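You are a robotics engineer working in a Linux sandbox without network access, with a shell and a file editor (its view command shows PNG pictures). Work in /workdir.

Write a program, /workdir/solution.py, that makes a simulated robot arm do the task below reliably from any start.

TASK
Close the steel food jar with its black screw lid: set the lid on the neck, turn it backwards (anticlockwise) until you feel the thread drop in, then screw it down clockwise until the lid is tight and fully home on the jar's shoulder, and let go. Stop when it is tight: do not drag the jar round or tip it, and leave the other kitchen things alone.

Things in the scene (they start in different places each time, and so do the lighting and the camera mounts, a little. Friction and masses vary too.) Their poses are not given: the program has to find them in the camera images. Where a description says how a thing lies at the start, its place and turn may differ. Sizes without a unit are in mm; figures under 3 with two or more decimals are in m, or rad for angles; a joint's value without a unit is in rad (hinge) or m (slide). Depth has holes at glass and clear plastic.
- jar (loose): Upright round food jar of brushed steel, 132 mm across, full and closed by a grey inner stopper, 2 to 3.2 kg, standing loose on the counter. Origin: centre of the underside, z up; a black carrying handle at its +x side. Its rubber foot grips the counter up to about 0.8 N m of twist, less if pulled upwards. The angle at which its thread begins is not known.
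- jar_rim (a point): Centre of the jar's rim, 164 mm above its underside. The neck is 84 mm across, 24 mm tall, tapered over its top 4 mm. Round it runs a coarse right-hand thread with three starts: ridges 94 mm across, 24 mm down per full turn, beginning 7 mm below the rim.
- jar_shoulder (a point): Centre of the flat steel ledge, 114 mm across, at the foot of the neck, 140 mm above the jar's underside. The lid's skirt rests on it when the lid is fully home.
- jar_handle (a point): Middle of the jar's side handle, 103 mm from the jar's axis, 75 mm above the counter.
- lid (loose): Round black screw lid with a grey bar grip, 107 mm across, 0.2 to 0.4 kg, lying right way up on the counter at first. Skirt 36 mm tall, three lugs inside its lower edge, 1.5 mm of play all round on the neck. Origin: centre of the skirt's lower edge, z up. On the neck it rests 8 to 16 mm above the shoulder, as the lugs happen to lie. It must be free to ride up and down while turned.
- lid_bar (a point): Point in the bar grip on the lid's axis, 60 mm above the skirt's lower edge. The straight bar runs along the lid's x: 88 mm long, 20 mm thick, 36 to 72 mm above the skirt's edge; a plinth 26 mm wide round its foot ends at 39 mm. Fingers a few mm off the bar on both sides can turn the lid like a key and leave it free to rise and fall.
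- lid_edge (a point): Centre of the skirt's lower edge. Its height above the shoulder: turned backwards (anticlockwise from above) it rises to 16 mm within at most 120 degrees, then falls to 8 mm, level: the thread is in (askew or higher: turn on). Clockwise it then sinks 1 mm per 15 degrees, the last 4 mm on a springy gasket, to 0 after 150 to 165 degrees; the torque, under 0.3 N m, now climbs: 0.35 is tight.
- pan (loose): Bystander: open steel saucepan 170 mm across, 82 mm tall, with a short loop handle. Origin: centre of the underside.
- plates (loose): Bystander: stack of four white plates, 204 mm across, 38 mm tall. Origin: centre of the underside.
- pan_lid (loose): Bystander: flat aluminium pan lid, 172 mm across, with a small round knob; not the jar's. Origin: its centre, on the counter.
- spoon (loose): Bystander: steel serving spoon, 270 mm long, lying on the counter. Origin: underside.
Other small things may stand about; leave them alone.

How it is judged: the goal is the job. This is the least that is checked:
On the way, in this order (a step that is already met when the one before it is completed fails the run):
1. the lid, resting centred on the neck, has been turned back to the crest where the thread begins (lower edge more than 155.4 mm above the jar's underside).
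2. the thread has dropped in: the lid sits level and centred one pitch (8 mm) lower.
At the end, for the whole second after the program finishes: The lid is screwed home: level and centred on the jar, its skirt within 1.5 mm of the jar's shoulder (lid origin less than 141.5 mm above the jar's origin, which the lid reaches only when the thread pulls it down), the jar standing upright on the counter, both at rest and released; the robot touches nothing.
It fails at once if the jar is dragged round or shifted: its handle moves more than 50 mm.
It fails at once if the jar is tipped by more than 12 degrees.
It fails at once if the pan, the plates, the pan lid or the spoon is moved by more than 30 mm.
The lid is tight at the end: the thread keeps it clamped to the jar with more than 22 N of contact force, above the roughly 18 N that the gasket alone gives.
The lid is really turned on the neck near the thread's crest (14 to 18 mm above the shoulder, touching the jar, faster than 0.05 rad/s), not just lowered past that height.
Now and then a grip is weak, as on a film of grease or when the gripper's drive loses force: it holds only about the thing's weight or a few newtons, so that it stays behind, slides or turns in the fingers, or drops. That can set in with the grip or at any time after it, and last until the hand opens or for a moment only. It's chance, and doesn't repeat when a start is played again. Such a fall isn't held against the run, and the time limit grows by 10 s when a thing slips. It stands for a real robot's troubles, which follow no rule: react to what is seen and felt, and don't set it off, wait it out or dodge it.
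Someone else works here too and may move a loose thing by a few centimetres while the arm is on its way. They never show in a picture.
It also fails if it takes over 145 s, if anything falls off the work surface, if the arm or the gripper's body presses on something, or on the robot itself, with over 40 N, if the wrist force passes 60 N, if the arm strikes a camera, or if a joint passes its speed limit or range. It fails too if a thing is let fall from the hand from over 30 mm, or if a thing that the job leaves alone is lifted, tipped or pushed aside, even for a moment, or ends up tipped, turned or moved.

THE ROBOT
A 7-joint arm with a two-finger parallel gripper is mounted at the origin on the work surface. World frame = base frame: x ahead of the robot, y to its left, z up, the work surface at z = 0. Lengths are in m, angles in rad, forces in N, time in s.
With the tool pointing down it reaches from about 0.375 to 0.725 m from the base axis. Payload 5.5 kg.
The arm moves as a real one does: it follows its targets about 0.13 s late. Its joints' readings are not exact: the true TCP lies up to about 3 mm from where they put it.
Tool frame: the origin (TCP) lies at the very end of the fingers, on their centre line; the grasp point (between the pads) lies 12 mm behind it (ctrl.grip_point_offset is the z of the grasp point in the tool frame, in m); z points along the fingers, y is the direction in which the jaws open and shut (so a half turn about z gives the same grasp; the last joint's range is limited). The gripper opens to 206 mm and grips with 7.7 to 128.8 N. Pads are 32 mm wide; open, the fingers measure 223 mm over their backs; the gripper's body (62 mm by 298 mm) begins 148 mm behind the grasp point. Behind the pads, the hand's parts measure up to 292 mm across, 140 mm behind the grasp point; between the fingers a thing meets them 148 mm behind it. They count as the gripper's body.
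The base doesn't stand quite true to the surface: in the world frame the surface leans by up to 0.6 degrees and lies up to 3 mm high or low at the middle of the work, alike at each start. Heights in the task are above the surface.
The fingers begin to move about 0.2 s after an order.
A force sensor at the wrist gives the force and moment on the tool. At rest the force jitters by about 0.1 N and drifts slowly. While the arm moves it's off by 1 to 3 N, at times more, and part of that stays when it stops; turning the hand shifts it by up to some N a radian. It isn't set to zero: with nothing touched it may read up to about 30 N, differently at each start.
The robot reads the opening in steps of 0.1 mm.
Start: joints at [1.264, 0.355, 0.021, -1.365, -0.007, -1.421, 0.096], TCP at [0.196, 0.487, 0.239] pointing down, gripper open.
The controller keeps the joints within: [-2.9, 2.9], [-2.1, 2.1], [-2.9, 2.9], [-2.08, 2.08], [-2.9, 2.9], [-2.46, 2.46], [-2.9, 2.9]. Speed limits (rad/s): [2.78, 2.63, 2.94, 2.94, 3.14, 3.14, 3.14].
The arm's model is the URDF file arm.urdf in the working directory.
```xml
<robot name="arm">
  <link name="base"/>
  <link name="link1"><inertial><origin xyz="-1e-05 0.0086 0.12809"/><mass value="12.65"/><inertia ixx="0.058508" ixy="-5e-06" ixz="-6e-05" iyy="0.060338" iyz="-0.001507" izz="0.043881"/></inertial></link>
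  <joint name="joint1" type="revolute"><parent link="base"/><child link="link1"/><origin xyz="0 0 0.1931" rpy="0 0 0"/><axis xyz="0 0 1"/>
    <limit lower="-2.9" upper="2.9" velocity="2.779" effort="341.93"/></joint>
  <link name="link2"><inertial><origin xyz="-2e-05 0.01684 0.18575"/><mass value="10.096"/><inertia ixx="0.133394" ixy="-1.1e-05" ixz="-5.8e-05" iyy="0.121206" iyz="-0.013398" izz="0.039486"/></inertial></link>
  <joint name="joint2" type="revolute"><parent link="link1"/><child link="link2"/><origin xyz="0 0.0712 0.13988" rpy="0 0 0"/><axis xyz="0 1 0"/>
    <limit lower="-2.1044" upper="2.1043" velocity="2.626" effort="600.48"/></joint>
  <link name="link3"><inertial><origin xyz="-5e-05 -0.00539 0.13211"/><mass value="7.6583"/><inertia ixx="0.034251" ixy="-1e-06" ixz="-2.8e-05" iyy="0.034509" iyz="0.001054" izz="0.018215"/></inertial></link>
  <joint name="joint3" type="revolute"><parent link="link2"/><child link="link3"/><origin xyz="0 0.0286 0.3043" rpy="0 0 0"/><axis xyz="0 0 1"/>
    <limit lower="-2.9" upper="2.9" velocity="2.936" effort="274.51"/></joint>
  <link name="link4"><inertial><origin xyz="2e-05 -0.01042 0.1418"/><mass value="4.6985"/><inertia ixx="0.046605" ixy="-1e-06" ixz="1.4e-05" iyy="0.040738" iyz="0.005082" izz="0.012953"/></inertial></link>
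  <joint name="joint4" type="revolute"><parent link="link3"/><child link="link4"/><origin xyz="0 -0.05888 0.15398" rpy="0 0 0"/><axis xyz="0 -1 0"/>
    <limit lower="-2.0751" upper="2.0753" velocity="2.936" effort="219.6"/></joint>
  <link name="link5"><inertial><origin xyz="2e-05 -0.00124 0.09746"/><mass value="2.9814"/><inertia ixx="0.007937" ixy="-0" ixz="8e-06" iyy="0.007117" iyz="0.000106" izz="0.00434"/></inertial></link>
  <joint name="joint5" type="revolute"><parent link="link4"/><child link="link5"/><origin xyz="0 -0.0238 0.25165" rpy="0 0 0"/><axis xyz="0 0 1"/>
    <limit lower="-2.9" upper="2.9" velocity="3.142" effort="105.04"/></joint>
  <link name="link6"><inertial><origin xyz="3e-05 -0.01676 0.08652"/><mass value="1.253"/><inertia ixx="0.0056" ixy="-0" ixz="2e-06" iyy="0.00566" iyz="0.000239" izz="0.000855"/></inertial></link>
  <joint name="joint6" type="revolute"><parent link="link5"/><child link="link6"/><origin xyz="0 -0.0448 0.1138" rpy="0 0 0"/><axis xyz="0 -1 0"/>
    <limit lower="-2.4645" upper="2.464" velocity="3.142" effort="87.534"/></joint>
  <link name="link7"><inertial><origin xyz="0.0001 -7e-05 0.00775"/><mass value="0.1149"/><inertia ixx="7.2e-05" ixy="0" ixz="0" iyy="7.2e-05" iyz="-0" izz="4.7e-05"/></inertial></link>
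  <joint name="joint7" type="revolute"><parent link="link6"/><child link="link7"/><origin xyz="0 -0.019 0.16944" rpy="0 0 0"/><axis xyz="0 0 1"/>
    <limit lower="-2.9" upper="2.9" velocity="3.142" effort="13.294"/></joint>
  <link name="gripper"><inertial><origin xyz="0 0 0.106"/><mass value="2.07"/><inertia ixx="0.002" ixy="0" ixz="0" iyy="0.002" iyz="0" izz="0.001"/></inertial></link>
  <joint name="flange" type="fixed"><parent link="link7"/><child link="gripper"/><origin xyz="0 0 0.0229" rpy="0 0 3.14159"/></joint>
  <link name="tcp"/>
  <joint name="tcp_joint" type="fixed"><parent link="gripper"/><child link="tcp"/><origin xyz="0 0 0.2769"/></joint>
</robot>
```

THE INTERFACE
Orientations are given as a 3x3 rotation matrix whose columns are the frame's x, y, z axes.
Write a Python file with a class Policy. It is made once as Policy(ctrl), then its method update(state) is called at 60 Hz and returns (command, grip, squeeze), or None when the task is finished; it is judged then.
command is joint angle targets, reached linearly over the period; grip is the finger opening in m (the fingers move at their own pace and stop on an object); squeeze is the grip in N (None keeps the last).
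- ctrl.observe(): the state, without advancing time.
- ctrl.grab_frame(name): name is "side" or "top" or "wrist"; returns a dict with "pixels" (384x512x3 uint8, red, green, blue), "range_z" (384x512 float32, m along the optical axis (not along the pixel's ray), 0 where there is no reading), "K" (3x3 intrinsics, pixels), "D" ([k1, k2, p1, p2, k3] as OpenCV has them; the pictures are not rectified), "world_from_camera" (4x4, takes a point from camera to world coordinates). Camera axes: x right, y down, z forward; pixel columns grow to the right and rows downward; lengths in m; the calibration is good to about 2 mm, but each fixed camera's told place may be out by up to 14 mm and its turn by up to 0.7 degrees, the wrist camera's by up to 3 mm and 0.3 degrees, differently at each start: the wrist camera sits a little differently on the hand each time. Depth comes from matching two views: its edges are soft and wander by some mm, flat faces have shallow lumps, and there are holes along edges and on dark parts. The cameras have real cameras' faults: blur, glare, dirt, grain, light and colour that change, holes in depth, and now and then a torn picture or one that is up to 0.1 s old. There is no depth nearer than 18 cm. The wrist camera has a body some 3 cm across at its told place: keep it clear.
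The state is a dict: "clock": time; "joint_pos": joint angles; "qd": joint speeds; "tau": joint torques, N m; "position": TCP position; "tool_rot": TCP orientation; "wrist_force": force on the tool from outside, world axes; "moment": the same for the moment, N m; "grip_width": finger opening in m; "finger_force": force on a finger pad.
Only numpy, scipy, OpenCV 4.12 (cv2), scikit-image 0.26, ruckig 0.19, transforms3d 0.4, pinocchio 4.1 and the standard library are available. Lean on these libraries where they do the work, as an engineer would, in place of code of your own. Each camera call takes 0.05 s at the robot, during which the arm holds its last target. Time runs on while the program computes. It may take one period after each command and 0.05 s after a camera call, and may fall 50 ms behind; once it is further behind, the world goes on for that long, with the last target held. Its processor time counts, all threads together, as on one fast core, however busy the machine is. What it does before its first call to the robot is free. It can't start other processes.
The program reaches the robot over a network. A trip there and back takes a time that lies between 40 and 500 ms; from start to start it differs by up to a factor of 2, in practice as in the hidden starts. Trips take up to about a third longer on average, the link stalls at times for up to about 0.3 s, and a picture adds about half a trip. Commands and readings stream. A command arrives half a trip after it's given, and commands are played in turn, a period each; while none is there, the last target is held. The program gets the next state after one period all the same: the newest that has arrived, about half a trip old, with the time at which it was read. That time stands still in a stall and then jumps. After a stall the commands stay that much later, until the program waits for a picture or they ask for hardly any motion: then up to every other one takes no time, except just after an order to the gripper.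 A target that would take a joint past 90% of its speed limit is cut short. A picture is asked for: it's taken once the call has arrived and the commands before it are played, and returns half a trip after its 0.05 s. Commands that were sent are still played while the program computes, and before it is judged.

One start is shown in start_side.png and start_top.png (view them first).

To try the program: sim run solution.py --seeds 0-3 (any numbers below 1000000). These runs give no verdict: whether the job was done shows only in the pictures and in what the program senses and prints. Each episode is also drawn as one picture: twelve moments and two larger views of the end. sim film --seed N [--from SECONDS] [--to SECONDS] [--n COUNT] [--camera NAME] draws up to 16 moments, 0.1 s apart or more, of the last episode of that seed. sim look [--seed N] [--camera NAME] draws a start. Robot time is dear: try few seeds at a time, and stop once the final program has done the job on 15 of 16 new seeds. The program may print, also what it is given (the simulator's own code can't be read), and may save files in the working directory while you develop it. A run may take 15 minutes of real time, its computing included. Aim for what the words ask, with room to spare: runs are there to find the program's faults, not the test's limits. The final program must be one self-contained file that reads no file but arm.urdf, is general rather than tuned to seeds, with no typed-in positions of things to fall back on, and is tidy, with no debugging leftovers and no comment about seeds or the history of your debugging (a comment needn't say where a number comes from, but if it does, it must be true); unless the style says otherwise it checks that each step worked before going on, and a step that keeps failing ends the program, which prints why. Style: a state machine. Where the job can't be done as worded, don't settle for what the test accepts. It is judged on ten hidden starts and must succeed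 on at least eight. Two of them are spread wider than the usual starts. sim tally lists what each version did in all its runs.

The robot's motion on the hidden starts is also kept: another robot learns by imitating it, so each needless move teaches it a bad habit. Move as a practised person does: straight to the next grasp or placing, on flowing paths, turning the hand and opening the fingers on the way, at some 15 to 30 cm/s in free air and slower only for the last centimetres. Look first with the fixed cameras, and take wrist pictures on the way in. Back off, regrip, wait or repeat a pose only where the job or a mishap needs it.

View /workdir/start_side.png

View /workdir/start_top.png

```bash
cd /workdir; ls -la; sim --help; sim run --help; sim look --help; sim film --help; nproc; python -V
```

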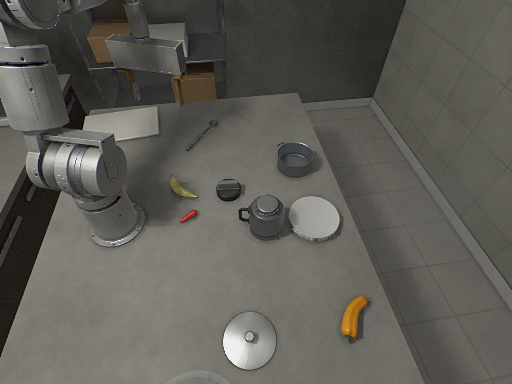

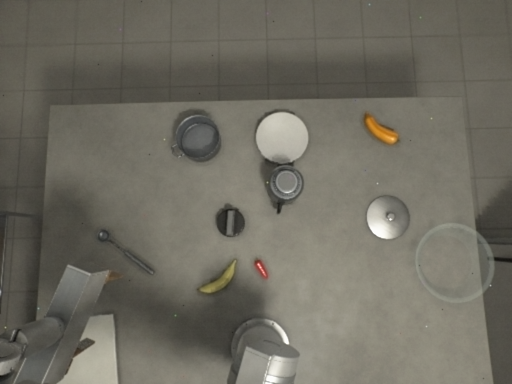

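```text
total 504
drwxr-xr-x  3 agent agent   4096 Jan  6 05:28 .
drwxr-xr-x 23 root  root    4096 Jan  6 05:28 ..
-rw-r--r--  1 agent agent   3490 Jan  1  1970 arm.urdf
drwxr-xr-x  2 agent agent   4096 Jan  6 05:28 pics
-rw-r--r--  1 agent agent 294209 Jan  1  1970 start_side.png
-rw-r--r--  1 agent agent 204753 Jan  1  1970 start_top.png
usage: sim [-h] {run,look,film,tally} ...

positional arguments:
  {run,look,film,tally}

options:
  -h, --help            show this help message and exit
usage: sim run [-h] [--seeds SEEDS] [--film] program

positional arguments:
  program

options:
  -h, --help     show this help message and exit
  --seeds SEEDS
  --film
usage: sim look [-h] [--seed SEED] [--camera CAMERA]

options:
  -h, --help       show this help message and exit
  --seed SEED
  --camera CAMERA
usage: sim film [-h] [--seed SEED] [--from START] [--to STOP] [--n N]
                [--camera CAMERA]

options:
  -h, --help       show this help message and exit
  --seed SEED
  --from START
  --to STOP
  --n N
  --camera CAMERA
4
Python 3.13.15
```

```bash
cd /workdir; cat arm.urdf | head -5; ls pics; for s in 1 2 3; do sim look --seed $s; done; sim look --seed 1 --camera wrist; ls pics; sim tally
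```

```text
<robot name="arm">
  <link name="base"/>
  <link name="link1"><inertial><origin xyz="-1e-05 0.0086 0.12809"/><mass value="12.65"/><inertia ixx="0.058508" ixy="-5e-06" ixz="-6e-05" iyy="0.060338" iyz="-0.001507" izz="0.043881"/></inertial></link>
  <joint name="joint1" type="revolute"><parent link="base"/><child link="link1"/><origin xyz="0 0 0.1931" rpy="0 0 0"/><axis xyz="0 0 1"/>
    <limit lower="-2.9" upper="2.9" velocity="2.779" effort="341.93"/></joint>
picture: /workdir/pics/look_1.png
picture: /workdir/pics/look_2.png
picture: /workdir/pics/look_3.png
picture: /workdir/pics/look_4.png
look_1.png
look_2.png
look_3.png
look_4.png
no runs yet
```

View /workdir/pics/look_1.png

View /workdir/pics/look_2.png

View /workdir/pics/look_4.png

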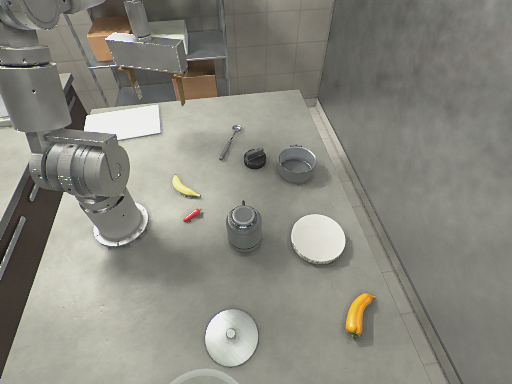

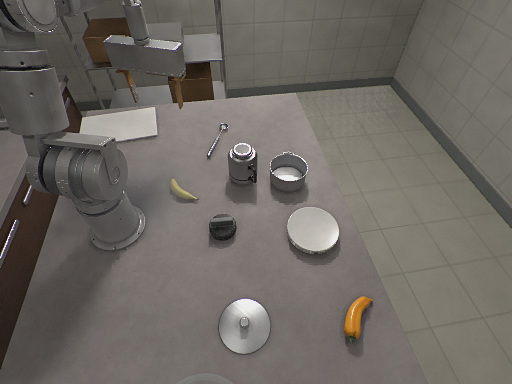

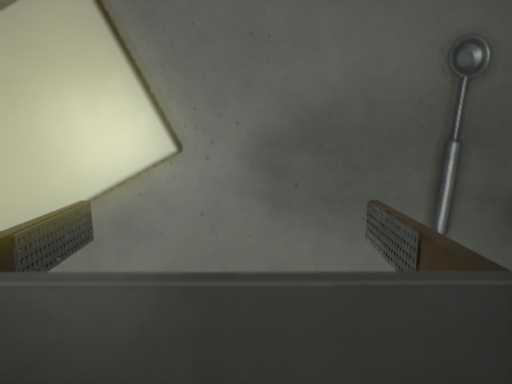

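```bash
cd /workdir; mkdir -p data dev; cat > dev/probe.py <<'E'
import numpy as np, pickle, time, os
class Policy:
    def __init__(s, ctrl):
        s.c=ctrl; s.n=0
        st=ctrl.observe(); s.q=np.array(st['joint_pos']); s.log=[]
        s.fr={}
    def update(s, st):
        s.n+=1
        if s.n==1:
            print({k:v for k,v in st.items()}, s.c.grip_point_offset, [a for a in dir(s.c) if not a.startswith('_')])
            for n in ('top','side','wrist'):
                s.fr[n]=s.c.grab_frame(n); print(n, s.c.observe()['clock'], list(s.fr[n].keys()))
            s.fr['state']=st
            k=len([f for f in os.listdir('data') if f.startswith('p')])
            pickle.dump(s.fr,open('data/p%d_%d.pkl'%(k,os.getpid()),'wb'))
        if s.n>10: return None
        return s.q, 0.2, None
E
sim run dev/probe.py --seeds 0-5; ls data
```

```text
seed 0: ran (3.38 s)
  peaks (forces smoothed over 0.04 s; joint_speed as a share of its limit): {'wrist_N': 0.06, 'joint_speed': 0.0}
  printed:
    {'clock': 0.0, 'joint_pos': array([ 1.26347094,  0.35516249,  0.02130244, -1.36592054, -0.00733321,
           -1.42156236,  0.09554625]), 'qd': array([-0.00145672, -0.00054963, -0.00144841, -0.00023127,  0.00110972,
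            0.0027488 , -0.00022114]), 'tau': array([ 3.62658237e-01, -6.42626156e+01, -3.44820737e+00,  2.87730159e+01,
           -2.12914300e+00, -2.67335206e-02,  5.38672439e-02]), 'position': array([0.19539592, 0.48685666, 0.23810902]), 'tool_rot': array([[ 3.72592032e-01,  9.27995149e-01, -4.25457435e-04],
           [ 9.27994724e-01, -3.72592270e-01, -8.90717151e-04],
           [-9.85103347e-04, -6.29481420e-05, -9.99999513e-01]]), 'wrist_force': array([  3.95914148,   7.40605374, -12.39216353]), 'moment': array([ 0.17874172, -0.23096311, -0.08372443]), 'finger_force': 0.0, 'grip_width': 0.205632} -0.0115 ['Unreachable', 'grab_frame', 'grip_point_offset', 'observe']
    top 0.3833 ['pixels', 'range_z', 'K', 'D', 'world_from_camera']
    side 0.9917 ['pixels', 'range_z', 'K', 'D', 'world_from_camera']
    wrist 1.5417 ['pixels', 'range_z', 'K', 'D', 'world_from_camera']
seed 1: ran (3.44 s)
  peaks (forces smoothed over 0.04 s; joint_speed as a share of its limit): {'wrist_N': 0.06, 'joint_speed': 0.0}
  printed:
    {'clock': 0.0, 'joint_pos': array([ 1.26350049,  0.35518956,  0.02126124, -1.36594995, -0.00732486,
           -1.42148422,  0.09548785]), 'qd': array([-1.23487692e-03,  1.37580100e-05,  1.44589881e-03,  1.08111319e-03,
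            1.30014308e-03,  1.59728061e-03,  2.13480302e-04]), 'tau': array([ 3.70516732e-01, -6.42041409e+01, -3.42009646e+00,  2.88426235e+01,
           -2.07705451e+00, -4.27515120e-03,  5.29516879e-02]), 'position': array([0.19540187, 0.4868698 , 0.23808567]), 'tool_rot': array([[ 3.72547253e-01,  9.28013132e-01, -4.14185125e-04],
           [ 9.28012724e-01, -3.72547479e-01, -8.71760875e-04],
           [-9.63309164e-04, -5.95969462e-05, -9.99999534e-01]]), 'wrist_force': array([ 1.04668523, -7.20544011, -3.19940008]), 'moment': array([-0.0736995 ,  0.01605537, -0.08525755]), 'finger_force': 0.0, 'grip_width': 0.205632} -0.0115 ['Unreachable', 'grab_frame', 'grip_point_offset', 'observe']
    top 0.3917 ['pixels', 'range_z', 'K', 'D', 'world_from_camera']
    side 0.9917 ['pixels', 'range_z', 'K', 'D', 'world_from_camera']
    wrist 1.6167 ['pixels', 'range_z', 'K', 'D', 'world_from_camera']
seed 2: ran (3.08 s)
  peaks (forces smoothed over 0.04 s; joint_speed as a share of its limit): {'wrist_N': 0.06, 'joint_speed': 0.0}
  printed:
    {'clock': 0.0, 'joint_pos': array([ 1.26354025,  0.35519057,  0.02128024, -1.36592329, -0.00735701,
           -1.42146051,  0.09550754]), 'qd': array([ 0.001006  ,  0.00061904,  0.0007171 , -0.00133724,  0.00111287,
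            0.00082322, -0.00025546]), 'tau': array([ 3.61603332e-01, -6.42578140e+01, -3.50749148e+00,  2.87723781e+01,
           -2.11312325e+00, -2.27649281e-02, -9.38235497e-03]), 'position': array([0.1953953 , 0.48690296, 0.23809586]), 'tool_rot': array([[ 3.72507847e-01,  9.28028967e-01, -3.76004723e-04],
           [ 9.28028595e-01, -3.72508034e-01, -8.31427291e-04],
           [-9.11653390e-04, -3.92299454e-05, -9.99999584e-01]]), 'wrist_force': array([ -0.29783339,  -2.62647827, -10.67321696]), 'moment': array([ 0.09830217,  0.14893711, -0.041398  ]), 'finger_force': 0.0, 'grip_width': 0.205632} -0.0115 ['Unreachable', 'grab_frame', 'grip_point_offset', 'observe']
    top 0.3333 ['pixels', 'range_z', 'K', 'D', 'world_from_camera']
    side 0.8167 ['pixels', 'range_z', 'K', 'D', 'world_from_camera']
    wrist 1.3167 ['pixels', 'range_z', 'K', 'D', 'world_from_camera']
seed 3: ran (3.1 s)
  peaks (forces smoothed over 0.04 s; joint_speed as a share of its limit): {'wrist_N': 0.06, 'joint_speed': 0.0}
  printed:
    {'clock': 0.0, 'joint_pos': array([ 1.2635116 ,  0.35518526,  0.02125073, -1.36592665, -0.0072851 ,
           -1.42149978,  0.09551686]), 'qd': array([ 0.00021412,  0.00091844, -0.00049141, -0.00098402,  0.0003779 ,
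           -0.00047728, -0.00045329]), 'tau': array([ 4.20970362e-01, -6.42328433e+01, -3.47696250e+00,  2.87189759e+01,
           -2.11464348e+00,  1.11752368e-02,  6.51556012e-02]), 'position': array([0.19538506, 0.48687891, 0.23809434]), 'tool_rot': array([[ 3.72578651e-01,  9.28000512e-01, -4.44912263e-04],
           [ 9.28000128e-01, -3.72578904e-01, -8.50255308e-04],
           [-9.54802285e-04, -9.60916617e-05, -9.99999540e-01]]), 'wrist_force': array([3.53979275, 0.08864904, 0.53152365]), 'moment': array([ 0.00126229, -0.05266002, -0.03084695]), 'finger_force': 0.0, 'grip_width': 0.205632} -0.0115 ['Unreachable', 'grab_frame', 'grip_point_offset', 'observe']
    top 0.3417 ['pixels', 'range_z', 'K', 'D', 'world_from_camera']
    side 0.7917 ['pixels', 'range_z', 'K', 'D', 'world_from_camera']
    wrist 1.325 ['pixels', 'range_z', 'K', 'D', 'world_from_camera']
seed 4: ran (3.08 s)
  peaks (forces smoothed over 0.04 s; joint_speed as a share of its limit): {'wrist_N': 0.06, 'joint_speed': 0.0}
  printed:
    {'clock': 0.0, 'joint_pos': array([ 1.26350745,  0.35519081,  0.0212719 , -1.36590296, -0.0073187 ,
           -1.4215018 ,  0.09545275]), 'qd': array([-0.0003783 , -0.00059502, -0.00088849,  0.00012651,  0.00095973,
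            0.00014188, -0.00045723]), 'tau': array([ 3.82587982e-01, -6.43051379e+01, -3.49833104e+00,  2.87831017e+01,
           -2.14124433e+00,  5.42157828e-02, -2.35478360e-02]), 'position': array([0.19539555, 0.48689045, 0.23810108]), 'tool_rot': array([[ 3.72500114e-01,  9.28032053e-01, -4.15574952e-04],
           [ 9.28031674e-01, -3.72500339e-01, -8.41920924e-04],
           [-9.36131414e-04, -7.20510778e-05, -9.99999559e-01]]), 'wrist_force': array([-8.92642312, -0.84017823, -2.64631267]), 'moment': array([ 0.01838896,  0.26848104, -0.08958627]), 'finger_force': 0.0, 'grip_width': 0.205632} -0.0115 ['Unreachable', 'grab_frame', 'grip_point_offset', 'observe']
    top 0.3667 ['pixels', 'range_z', 'K', 'D', 'world_from_camera']
    side 0.8 ['pixels', 'range_z', 'K', 'D', 'world_from_camera']
    wrist 1.275 ['pixels', 'range_z', 'K', 'D', 'world_from_camera']
seed 5: ran (3.34 s)
  peaks (forces smoothed over 0.04 s; joint_speed as a share of its limit): {'wrist_N': 0.06, 'joint_speed': 0.0}
  printed:
    {'clock': 0.0, 'joint_pos': array([ 1.26351382,  0.35515948,  0.02126422, -1.3659717 , -0.00731309,
           -1.42153892,  0.0954438 ]), 'qd': array([-0.00068376, -0.0012661 ,  0.00026928, -0.00025492,  0.00104659,
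           -0.00146757, -0.00133678]), 'tau': array([ 4.06977620e-01, -6.43193404e+01, -3.44473808e+00,  2.86920604e+01,
           -2.15179622e+00, -3.72870171e-02,  7.77298719e-02]), 'position': array([0.19537907, 0.48684187, 0.23809269]), 'tool_rot': array([[ 3.72492858e-01,  9.28034955e-01, -4.38840289e-04],
           [ 9.28034509e-01, -3.72493110e-01, -9.12835031e-04],
           [-1.01060780e-03, -6.72344031e-05, -9.99999487e-01]]), 'wrist_force': array([ 1.61012755, -8.6802112 , -1.72784378]), 'moment': array([-0.51787167, -0.16405944,  0.36317154]), 'finger_force': 0.0, 'grip_width': 0.205632} -0.0115 ['Unreachable', 'grab_frame', 'grip_point_offset', 'observe']
    top 0.475 ['pixels', 'range_z', 'K', 'D', 'world_from_camera']
    side 1.025 ['pixels', 'range_z', 'K', 'D', 'world_from_camera']
    wrist 1.5333 ['pixels', 'range_z', 'K', 'D', 'world_from_camera']
seed 0 drawn, picture: /workdir/pics/film_6_0.png
seed 1 drawn, picture: /workdir/pics/film_6_1.png
seed 2 drawn, picture: /workdir/pics/film_6_2.png
seed 3 drawn, picture: /workdir/pics/film_6_3.png
seed 4 drawn, picture: /workdir/pics/film_6_4.png
seed 5 drawn, picture: /workdir/pics/film_6_5.png
6 run
p0_1199.pkl
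p1_1197.pkl
p2_1194.pkl
p3_1195.pkl
p4_1815.pkl
p5_1818.pkl
```

```bash
cd /workdir; cat > dev/view.py <<'E'
import pickle,glob,numpy as np,cv2
np.set_printoptions(precision=4,suppress=True)
fs=sorted(glob.glob('data/p*.pkl'))
for f in fs[:2]:
    d=pickle.load(open(f,'rb'))
    for n in ('top','side','wrist'):
        print(n,d[n]['K'],d[n]['D'],d[n]['world_from_camera'],sep='\n')
    st=d['state'];T=np.eye(4);T[:3,:3]=st['tool_rot'];T[:3,3]=st['position']
    print('tool_from_cam',np.linalg.inv(T)@d['wrist']['world_from_camera'])
def cloud(fr):
    v,u=np.mgrid[:384,:512]
    n=cv2.undistortPoints(np.stack([u,v],-1).reshape(-1,1,2).astype(np.float32),np.array(fr['K']),np.array(fr['D'])).reshape(384,512,2)
    z=fr['range_z'];P=np.dstack([n*z[...,None],z]);T=np.array(fr['world_from_camera'])
    return P@T[:3,:3].T+T[:3,3], z>0
rows=[]
for f in fs[:3]:
    d=pickle.load(open(f,'rb'));r=[]
    for n in ('top','side'):
        P,ok=cloud(d[n]);h=cv2.applyColorMap(np.clip((P[...,2]+.02)/.22*255,0,255).astype(np.uint8),cv2.COLORMAP_TURBO);h[~ok]=0
        sl=np.s_[90:290,150:350]
        r+=[cv2.resize(x[sl],None,fx=2.4,fy=2.4,interpolation=cv2.INTER_NEAREST) for x in (d[n]['pixels'][...,::-1],h)]
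    rows.append(np.hstack(r))
cv2.imwrite('pics/v.png',np.vstack(rows))
E
python dev/view.py
```

View /workdir/pics/v.png

```text
top
[[350.6773   0.     255.5   ]
 [  0.     350.6773 191.5   ]
 [  0.       0.       1.    ]]
[-0.05  0.06  0.    0.    0.  ]
[[ 0.0152 -0.9932  0.1154  0.4065]
 [-0.9999 -0.0154 -0.0007 -0.024 ]
 [ 0.0025 -0.1153 -0.9933  1.4035]
 [ 0.      0.      0.      1.    ]]
side
[[292.944   0.    257.092]
 [  0.    292.984 187.996]
 [  0.      0.      1.   ]]
[-0.033   0.0374  0.0003 -0.0001 -0.013 ]
[[ 0.9886 -0.1045  0.108   0.4473]
 [-0.1491 -0.7715  0.6185 -0.7093]
 [ 0.0187 -0.6276 -0.7783  1.0102]
 [ 0.      0.      0.      1.    ]]
wrist
[[350.9547   0.     255.5   ]
 [  0.     352.128  191.5   ]
 [  0.       0.       1.    ]]
[-0.0415  0.055   0.      0.      0.    ]
[[ 0.928  -0.3662 -0.0681  0.2389]
 [-0.3725 -0.912  -0.1716  0.5437]
 [ 0.0007  0.1847 -0.9828  0.4954]
 [ 0.      0.      0.      1.    ]]
tool_from_cam [[ 0.0001 -0.983  -0.1837  0.0687]
 [ 1.     -0.0001  0.0008  0.0192]
 [-0.0008 -0.1837  0.983  -0.2574]
 [ 0.      0.      0.      1.    ]]
top
[[350.6773   0.     255.5   ]
 [  0.     350.6773 191.5   ]
 [  0.       0.       1.    ]]
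[-0.05  0.06  0.    0.    0.  ]
[[ 0.0013 -0.988   0.1544  0.3787]
 [-0.9996  0.0031  0.0282 -0.021 ]
 [-0.0283 -0.1544 -0.9876  1.3721]
 [ 0.      0.      0.      1.    ]]
side
[[292.944   0.    257.092]
 [  0.    292.984 187.996]
 [  0.      0.      1.   ]]
[-0.033   0.0374  0.0003 -0.0001 -0.013 ]
[[ 0.985  -0.1123  0.1311  0.4339]
 [-0.1703 -0.7566  0.6313 -0.715 ]
 [ 0.0282 -0.6441 -0.7644  1.0199]
 [ 0.      0.      0.      1.    ]]
wrist
[[350.9547   0.     255.5   ]
 [  0.     352.128  191.5   ]
 [  0.       0.       1.    ]]
[-0.0415  0.055   0.      0.      0.    ]
[[ 0.928  -0.3662 -0.0681  0.2389]
 [-0.3725 -0.912  -0.1716  0.5437]
 [ 0.0007  0.1847 -0.9828  0.4954]
 [ 0.      0.      0.      1.    ]]
tool_from_cam [[ 0.     -0.983  -0.1838  0.0686]
 [ 1.     -0.0001  0.0007  0.0192]
 [-0.0007 -0.1838  0.983  -0.2574]
 [ 0.      0.      0.      1.    ]]
```

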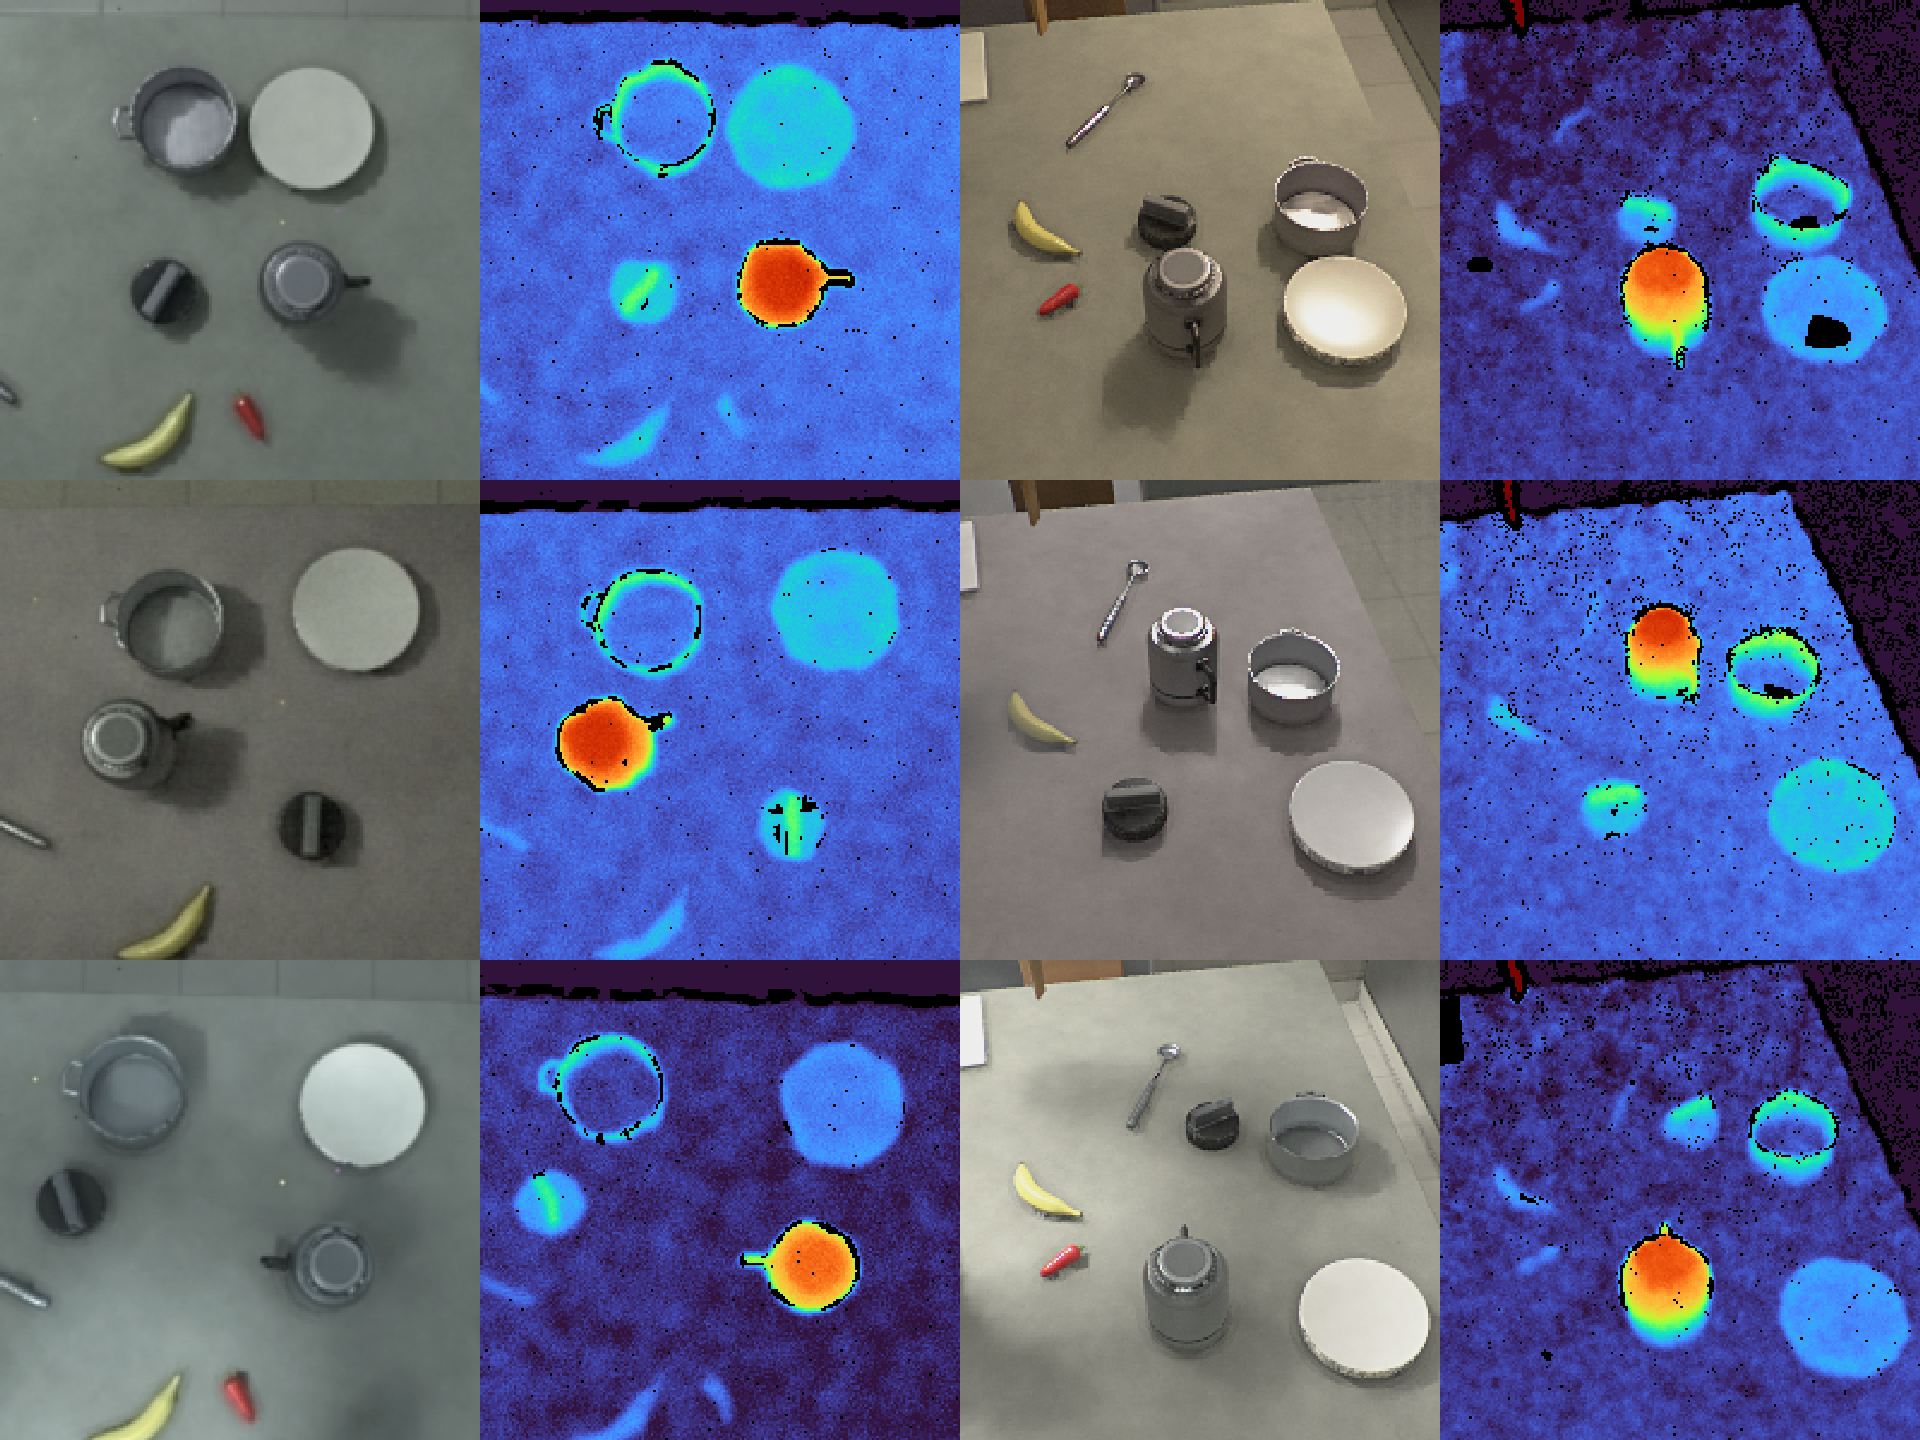

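```bash
cd /workdir; cat > dev/base.py <<'E'
import cv2
import numpy as np
import pinocchio as pin
import ruckig
from scipy import ndimage, optimize

cv2.setNumThreads(1)
DT = 1 / 60

def wrap(a, period=2*np.pi):
    return (a + period / 2) % period - period / 2

def pointing_down(yaw):
    c, s = np.cos(yaw), np.sin(yaw)
    return np.array([[c, s, 0], [s, -c, 0], [0, 0, -1.0]])

class Arm:
    def __init__(self):
        self.model = pin.buildModelFromUrdf("arm.urdf")
        self.data = self.model.createData()
        self.tcp = self.model.getFrameId("tcp")
    def fk(self, q):
        pin.framesForwardKinematics(self.model, self.data, q)
        return self.data.oMf[self.tcp]
    def pose(self, q):
        T = self.fk(q)
        return np.r_[T.translation, np.arctan2(T.rotation[1, 0], T.rotation[0, 0])]
    def ik(self, pose, q, steps=3):
        q = q.copy(); free=[0,1,3,4,5,6]
        R = pointing_down(pose[3])
        for _ in range(steps):
            T = self.fk(q)
            err = np.r_[pose[:3] - T.translation, pin.log3(R @ T.rotation.T)]
            J = pin.computeFrameJacobian(self.model, self.data, q, self.tcp, pin.LOCAL_WORLD_ALIGNED)[:, free]
            q[free] += J.T @ np.linalg.solve(J @ J.T + 1e-6 * np.eye(6), err)
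        return q

def profile(delta, speed, turn_rate):
    span = max(np.linalg.norm(delta[:3]) / speed, abs(delta[3]) / turn_rate, 1e-3)
    inp = ruckig.InputParameter(1)
    inp.current_position, inp.target_position = [0.0], [span]
    inp.max_velocity, inp.max_acceleration, inp.max_jerk = [1.0], [3.5], [25.0]
    traj = ruckig.Trajectory(1)
    ruckig.Ruckig(1).calculate(inp, traj)
    return np.array([traj.at_time(t)[0][0] / span for t in np.arange(DT, traj.duration + DT, DT)])

def path(start, legs):
    parts, begin, here = [], 0, start
    for goal, speed, rate, overlap in legs:
        s = profile(goal - here, speed, rate)
        begin = max(begin - int(overlap / DT), parts[-1][0] if parts else 0)
        parts.append((begin, s, goal - here))
        begin, here = begin + len(s), goal
    n = max(b + len(s) for b, s, _ in parts)
    poses = np.tile(start, (n, 1))
    for b, s, d in parts:
        poses += np.outer(np.r_[np.zeros(b), s, np.ones(n - b - len(s))], d)
    return poses

class View:
    rays = {}
    def __init__(self, name, fr):
        self.K, self.D = np.array(fr["K"], float), np.array(fr["D"], float)
        T = np.array(fr["world_from_camera"], float)
        self.R, self.eye = T[:3, :3], T[:3, 3]
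        self.depth = np.asarray(fr["range_z"])
        self.rgb = np.asarray(fr["pixels"])
        self.grey = cv2.cvtColor(self.rgb, cv2.COLOR_RGB2GRAY).astype(np.float32)
        if name not in self.rays:
            v, u = np.indices(self.depth.shape)
            uv = np.stack([u, v], -1).reshape(-1, 1, 2).astype(np.float32)
            xy = cv2.undistortPoints(uv, self.K, self.D).reshape(*u.shape, 2)
            self.rays[name] = np.dstack([xy, np.ones(u.shape, np.float32)])
        self.ray = self.rays[name]
        self.valid = self.depth > 0
        self.xyz = (self.ray * self.depth[..., None]) @ self.R.T.astype(np.float32) + self.eye.astype(np.float32)
    def project(self, pts):
        c = (pts - self.eye) @ self.R
        x, y = c[..., 0] / c[..., 2], c[..., 1] / c[..., 2]
        k1, k2, p1, p2, k3 = self.D
        r2 = x * x + y * y
        f = 1 + r2 * (k1 + r2 * (k2 + r2 * k3))
        u = x * f + 2 * p1 * x * y + p2 * (r2 + 2 * x * x)
        v = y * f + p1 * (r2 + 2 * y * y) + 2 * p2 * x * y
        return np.stack([self.K[0, 0] * u + self.K[0, 2], self.K[1, 1] * v + self.K[1, 2]], -1)

def table_plane(view):
    p = view.xyz[::4, ::4][view.valid[::4, ::4]].astype(float)
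    p = p[(np.abs(p[:, 2]) < 0.035) & (np.hypot(p[:, 0], p[:, 1]) < 0.85) & (p[:,0]>0.15)]
    A = np.c_[p[:, :2], np.ones(len(p))]
    plane = np.array([0, 0, np.median(p[:, 2])])
    for tol in (0.012, 0.007, 0.005):
        near = np.abs(A @ plane - p[:, 2]) < tol
        plane = np.linalg.lstsq(A[near], p[near, 2], rcond=None)[0]
    return plane

def coarse(view):
    pl=table_plane(view)
    P=view.xyz; h=P[...,2]-P[...,0]*pl[0]-P[...,1]*pl[1]-pl[2]
    r=np.hypot(P[...,0],P[...,1]); ws=view.valid&(r>.3)&(r<.8)&(P[...,0]>.25)
    m=ws&(h>.15)&(h<.18); lab,n=ndimage.label(m); jar=None
    if n:
        k=np.argmax(np.bincount(lab[m])); jar=P[lab==k].mean(0)
    tb=np.median(view.grey[ws&(abs(h)<.01)])
    m=ws&(h>.02)&(h<.085)&(view.grey<tb*1.1)
    m=ndimage.binary_closing(m,iterations=2);lab,n=ndimage.label(m);best=None
    for k in range(1,n+1):
        s=(lab==k)&view.valid
        if s.sum()<150: continue
        p=P[s];c=p.mean(0);rr=np.percentile(np.hypot(*(p[:,:2]-c[:2]).T),90)
        sc=abs(rr-.049)
        if best is None or sc<best[0]:
            b=p[h[s]>.058][:,:2]
            if len(b)<10: continue
            w,v=np.linalg.eigh(np.cov(b.T)); best=(sc,np.r_[b.mean(0),0,np.arctan2(v[1,1],v[0,1])])
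    return jar,best and best[1],pl
E
cat > dev/e1.py <<'E'

import pickle,os
class Policy:
    def __init__(s, ctrl):
        s.c=ctrl; s.arm=Arm(); s.g=None; s.log=[]; s.fr=[]; s.grip=.2; s.sq=25; s.tag=''
    def update(s, st):
        s.st=st
        if s.g is None:
            s.q=np.array(st['joint_pos']); s.pose=s.arm.pose(s.q); s.g=s.run()
        try: next(s.g)
        except StopIteration:
            pickle.dump((s.fr,s.log),open('data/e_%s.pkl'%s.name,'wb')); return None
        s.log.append((s.tag,st,s.pose.copy(),s.q.copy(),s.grip))
        return s.q,s.grip,s.sq
    def pic(s,n,tag):
        fr=s.c.grab_frame(n); s.fr.append((tag,n,fr,s.c.observe())); return View(n,fr)
    def go(s,*legs):
        for p in path(s.pose,legs):
            s.pose=p; s.q=s.arm.ik(p,s.q); yield
    def wait(s,t):
        for _ in range(int(t/DT)): yield
    def run(s):
        jar,lid,pl=coarse(s.pic('top','start')); print(jar,lid,pl)
        s.name='%03d_%03d'%(jar[0]*1000,lid[0]*1000); print(s.name)
        az=np.arctan2(lid[1],lid[0]); yaw=az+wrap(lid[3]-az,np.pi)
        s.grip=.07; s.tag='approach'
        yield from s.go((np.r_[lid[:2],.14,yaw],.28,1.5,0)); yield from s.wait(.4)
        _,l2,pl=coarse(s.pic('wrist','lid')); print(l2,pl)
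        lid=l2; yaw=yaw+wrap(lid[3]-yaw,np.pi); z0=pl@np.r_[lid[:2],1]
        yield from s.go((np.r_[lid[:2],z0+.047,yaw],.15,1.5,0)); yield from s.wait(.3)
        s.pic('wrist','pregrasp')
        s.grip=0; s.tag='close'; yield from s.wait(1.5)
        s.pic('wrist','grasp')
        d=jar[:2]-lid[:2]; d/=np.linalg.norm(d); az=np.arctan2(jar[1],jar[0])+.2
        s.tag='carry'
        yield from s.go((np.r_[lid[:2],.235,yaw],.25,1.5,0),(np.r_[jar[:2]-.12*d,.235,az],.25,1.5,.6)); yield from s.wait(.4)
        s.pic('wrist','jar');s.pic('wrist','jar2')
        yield from s.go((np.r_[jar[:2],.235,az],.25,1.5,0)); yield from s.wait(.4)
        s.pic('wrist','over'); s.pic('side','over')
        s.tag='spin'
        yield from s.go((np.r_[jar[:2],.235,az+1.5],.25,.8,0)); yield from s.wait(.8)
        s.pic('wrist','over2')
E
cat dev/base.py dev/e1.py > dev/x1.py
cat > dev/t.py <<'E'
import sys;sys.path.insert(0,'dev')
from base import *
import pickle,glob
np.set_printoptions(precision=4,suppress=True)
for f in sorted(glob.glob('data/p*.pkl')):
    d=pickle.load(open(f,'rb'))
    for n in ('top','side'): print(n,*coarse(View(n,d[n])))
a=Arm();q0=np.array(d['state']['joint_pos']);print(a.pose(q0))
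for r in (.33,.36,.4,.5,.6,.7,.75):
  for z in (.045,.14,.24):
    q=q0
    for p in path(a.pose(q0),[(np.r_[r,0,z,0],.3,1,0)]): q=a.ik(p,q)
    print(r,z,q)
E
python dev/t.py
```

```text
top [ 0.4961 -0.0966  0.17  ] [0.4857 0.1231 0.     2.4551] [ 0.0027 -0.01    0.007 ]
side [ 0.5036 -0.0916  0.1557] [0.4995 0.1272 0.     2.605 ] [ 0.0097 -0.0112 -0.012 ]
top [0.5461 0.212  0.1682] [ 0.4278 -0.0736  0.     -3.1088] [ 0.0087  0.0019 -0.0004]
side [0.551  0.2014 0.1679] [ 0.4346 -0.0715  0.     -3.1305] [ 0.0156  0.0036 -0.0018]
top [ 0.4814 -0.1277  0.1482] [ 0.5839  0.2808  0.     -2.7371] [ 0.0056  0.0088 -0.015 ]
side [ 0.4892 -0.1578  0.1552] [ 0.5955  0.2638  0.     -2.7224] [ 0.0022 -0.0029 -0.0092]
top [0.5025 0.1217 0.1654] [ 0.4845 -0.2266  0.      1.9423] [ 0.0019 -0.0012  0.0035]
side [0.4904 0.1068 0.1603] [ 0.4766 -0.2381  0.      1.8791] [-0.0025  0.0027  0.002 ]
top [0.6246 0.224  0.1506] [ 0.4119 -0.2041  0.      2.9913] [ 0.0027  0.0013 -0.0136]
side [0.6233 0.2098 0.1555] [0.7635 0.144  0.     1.9665] [-0.0002  0.0025 -0.0066]
top [ 0.4251 -0.2752  0.1573] [0.5586 0.1226 0.     1.6335] [ 0.0062 -0.0028 -0.0083]
side [ 0.4266 -0.2814  0.1674] [0.5567 0.1179 0.     1.6068] [0.01   0.0045 0.0026]
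[0.1954 0.4868 0.2381 1.1891]
0.33 0.045 [ 0.1231  0.1711  0.0213 -2.2312 -0.0054 -0.7394  0.148 ]
0.33 0.14 [ 0.121   0.0165  0.0213 -2.0753 -0.0004 -1.0497  0.1425]
0.33 0.24 [ 0.1191 -0.0692  0.0213 -1.8636  0.0015 -1.3472  0.14  ]
0.36 0.045 [ 0.1118  0.2262  0.0213 -2.1557 -0.0069 -0.7598  0.1375]
0.36 0.14 [ 0.1102  0.0806  0.0213 -2.0064 -0.002  -1.0546  0.1324]
0.36 0.24 [ 0.1088 -0.0028  0.0213 -1.8     0.0001 -1.3444  0.13  ]
0.4 0.045 [ 0.0995  0.2975  0.0213 -2.051  -0.0087 -0.7932  0.126 ]
0.4 0.14 [ 0.0984  0.1632  0.0213 -1.909  -0.0039 -1.0694  0.1213]
0.4 0.24 [ 0.0975  0.0842  0.0213 -1.7081 -0.0018 -1.3494  0.1191]
0.5 0.045 [ 0.0781  0.4717  0.0213 -1.7665 -0.0123 -0.9035  0.1047]
0.5 0.14 [ 0.0779  0.3633  0.0213 -1.6349 -0.0083 -1.1434  0.1012]
0.5 0.24 [ 0.078   0.2995  0.0213 -1.4393 -0.0064 -1.4028  0.0994]
0.6 0.045 [ 0.0649  0.6537  0.0213 -1.437  -0.0149 -1.0511  0.0892]
0.6 0.14 [ 0.0653  0.5694  0.0213 -1.3038 -0.012  -1.2686  0.0868]
0.6 0.24 [ 0.0663  0.5284  0.0213 -1.0935 -0.0107 -1.5198  0.0852]
0.7 0.045 [ 0.0572  0.8669  0.0213 -1.0213 -0.0171 -1.2535  0.0763]
0.7 0.14 [ 0.0583  0.8136  0.0213 -0.8594 -0.0155 -1.4687  0.0745]
0.7 0.24 [ 0.0608  0.8284  0.0213 -0.556  -0.0159 -1.7573  0.0723]
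0.75 0.045 [ 0.0553  1.0055  0.0213 -0.7379 -0.0182 -1.3983  0.0698]
0.75 0.14 [ 0.0572  0.9879  0.0213 -0.5133 -0.0178 -1.6405  0.0676]
0.75 0.24 [ 0.0673  1.3168  0.0213  0.482  -0.0258 -2.3067  0.057 ]
```

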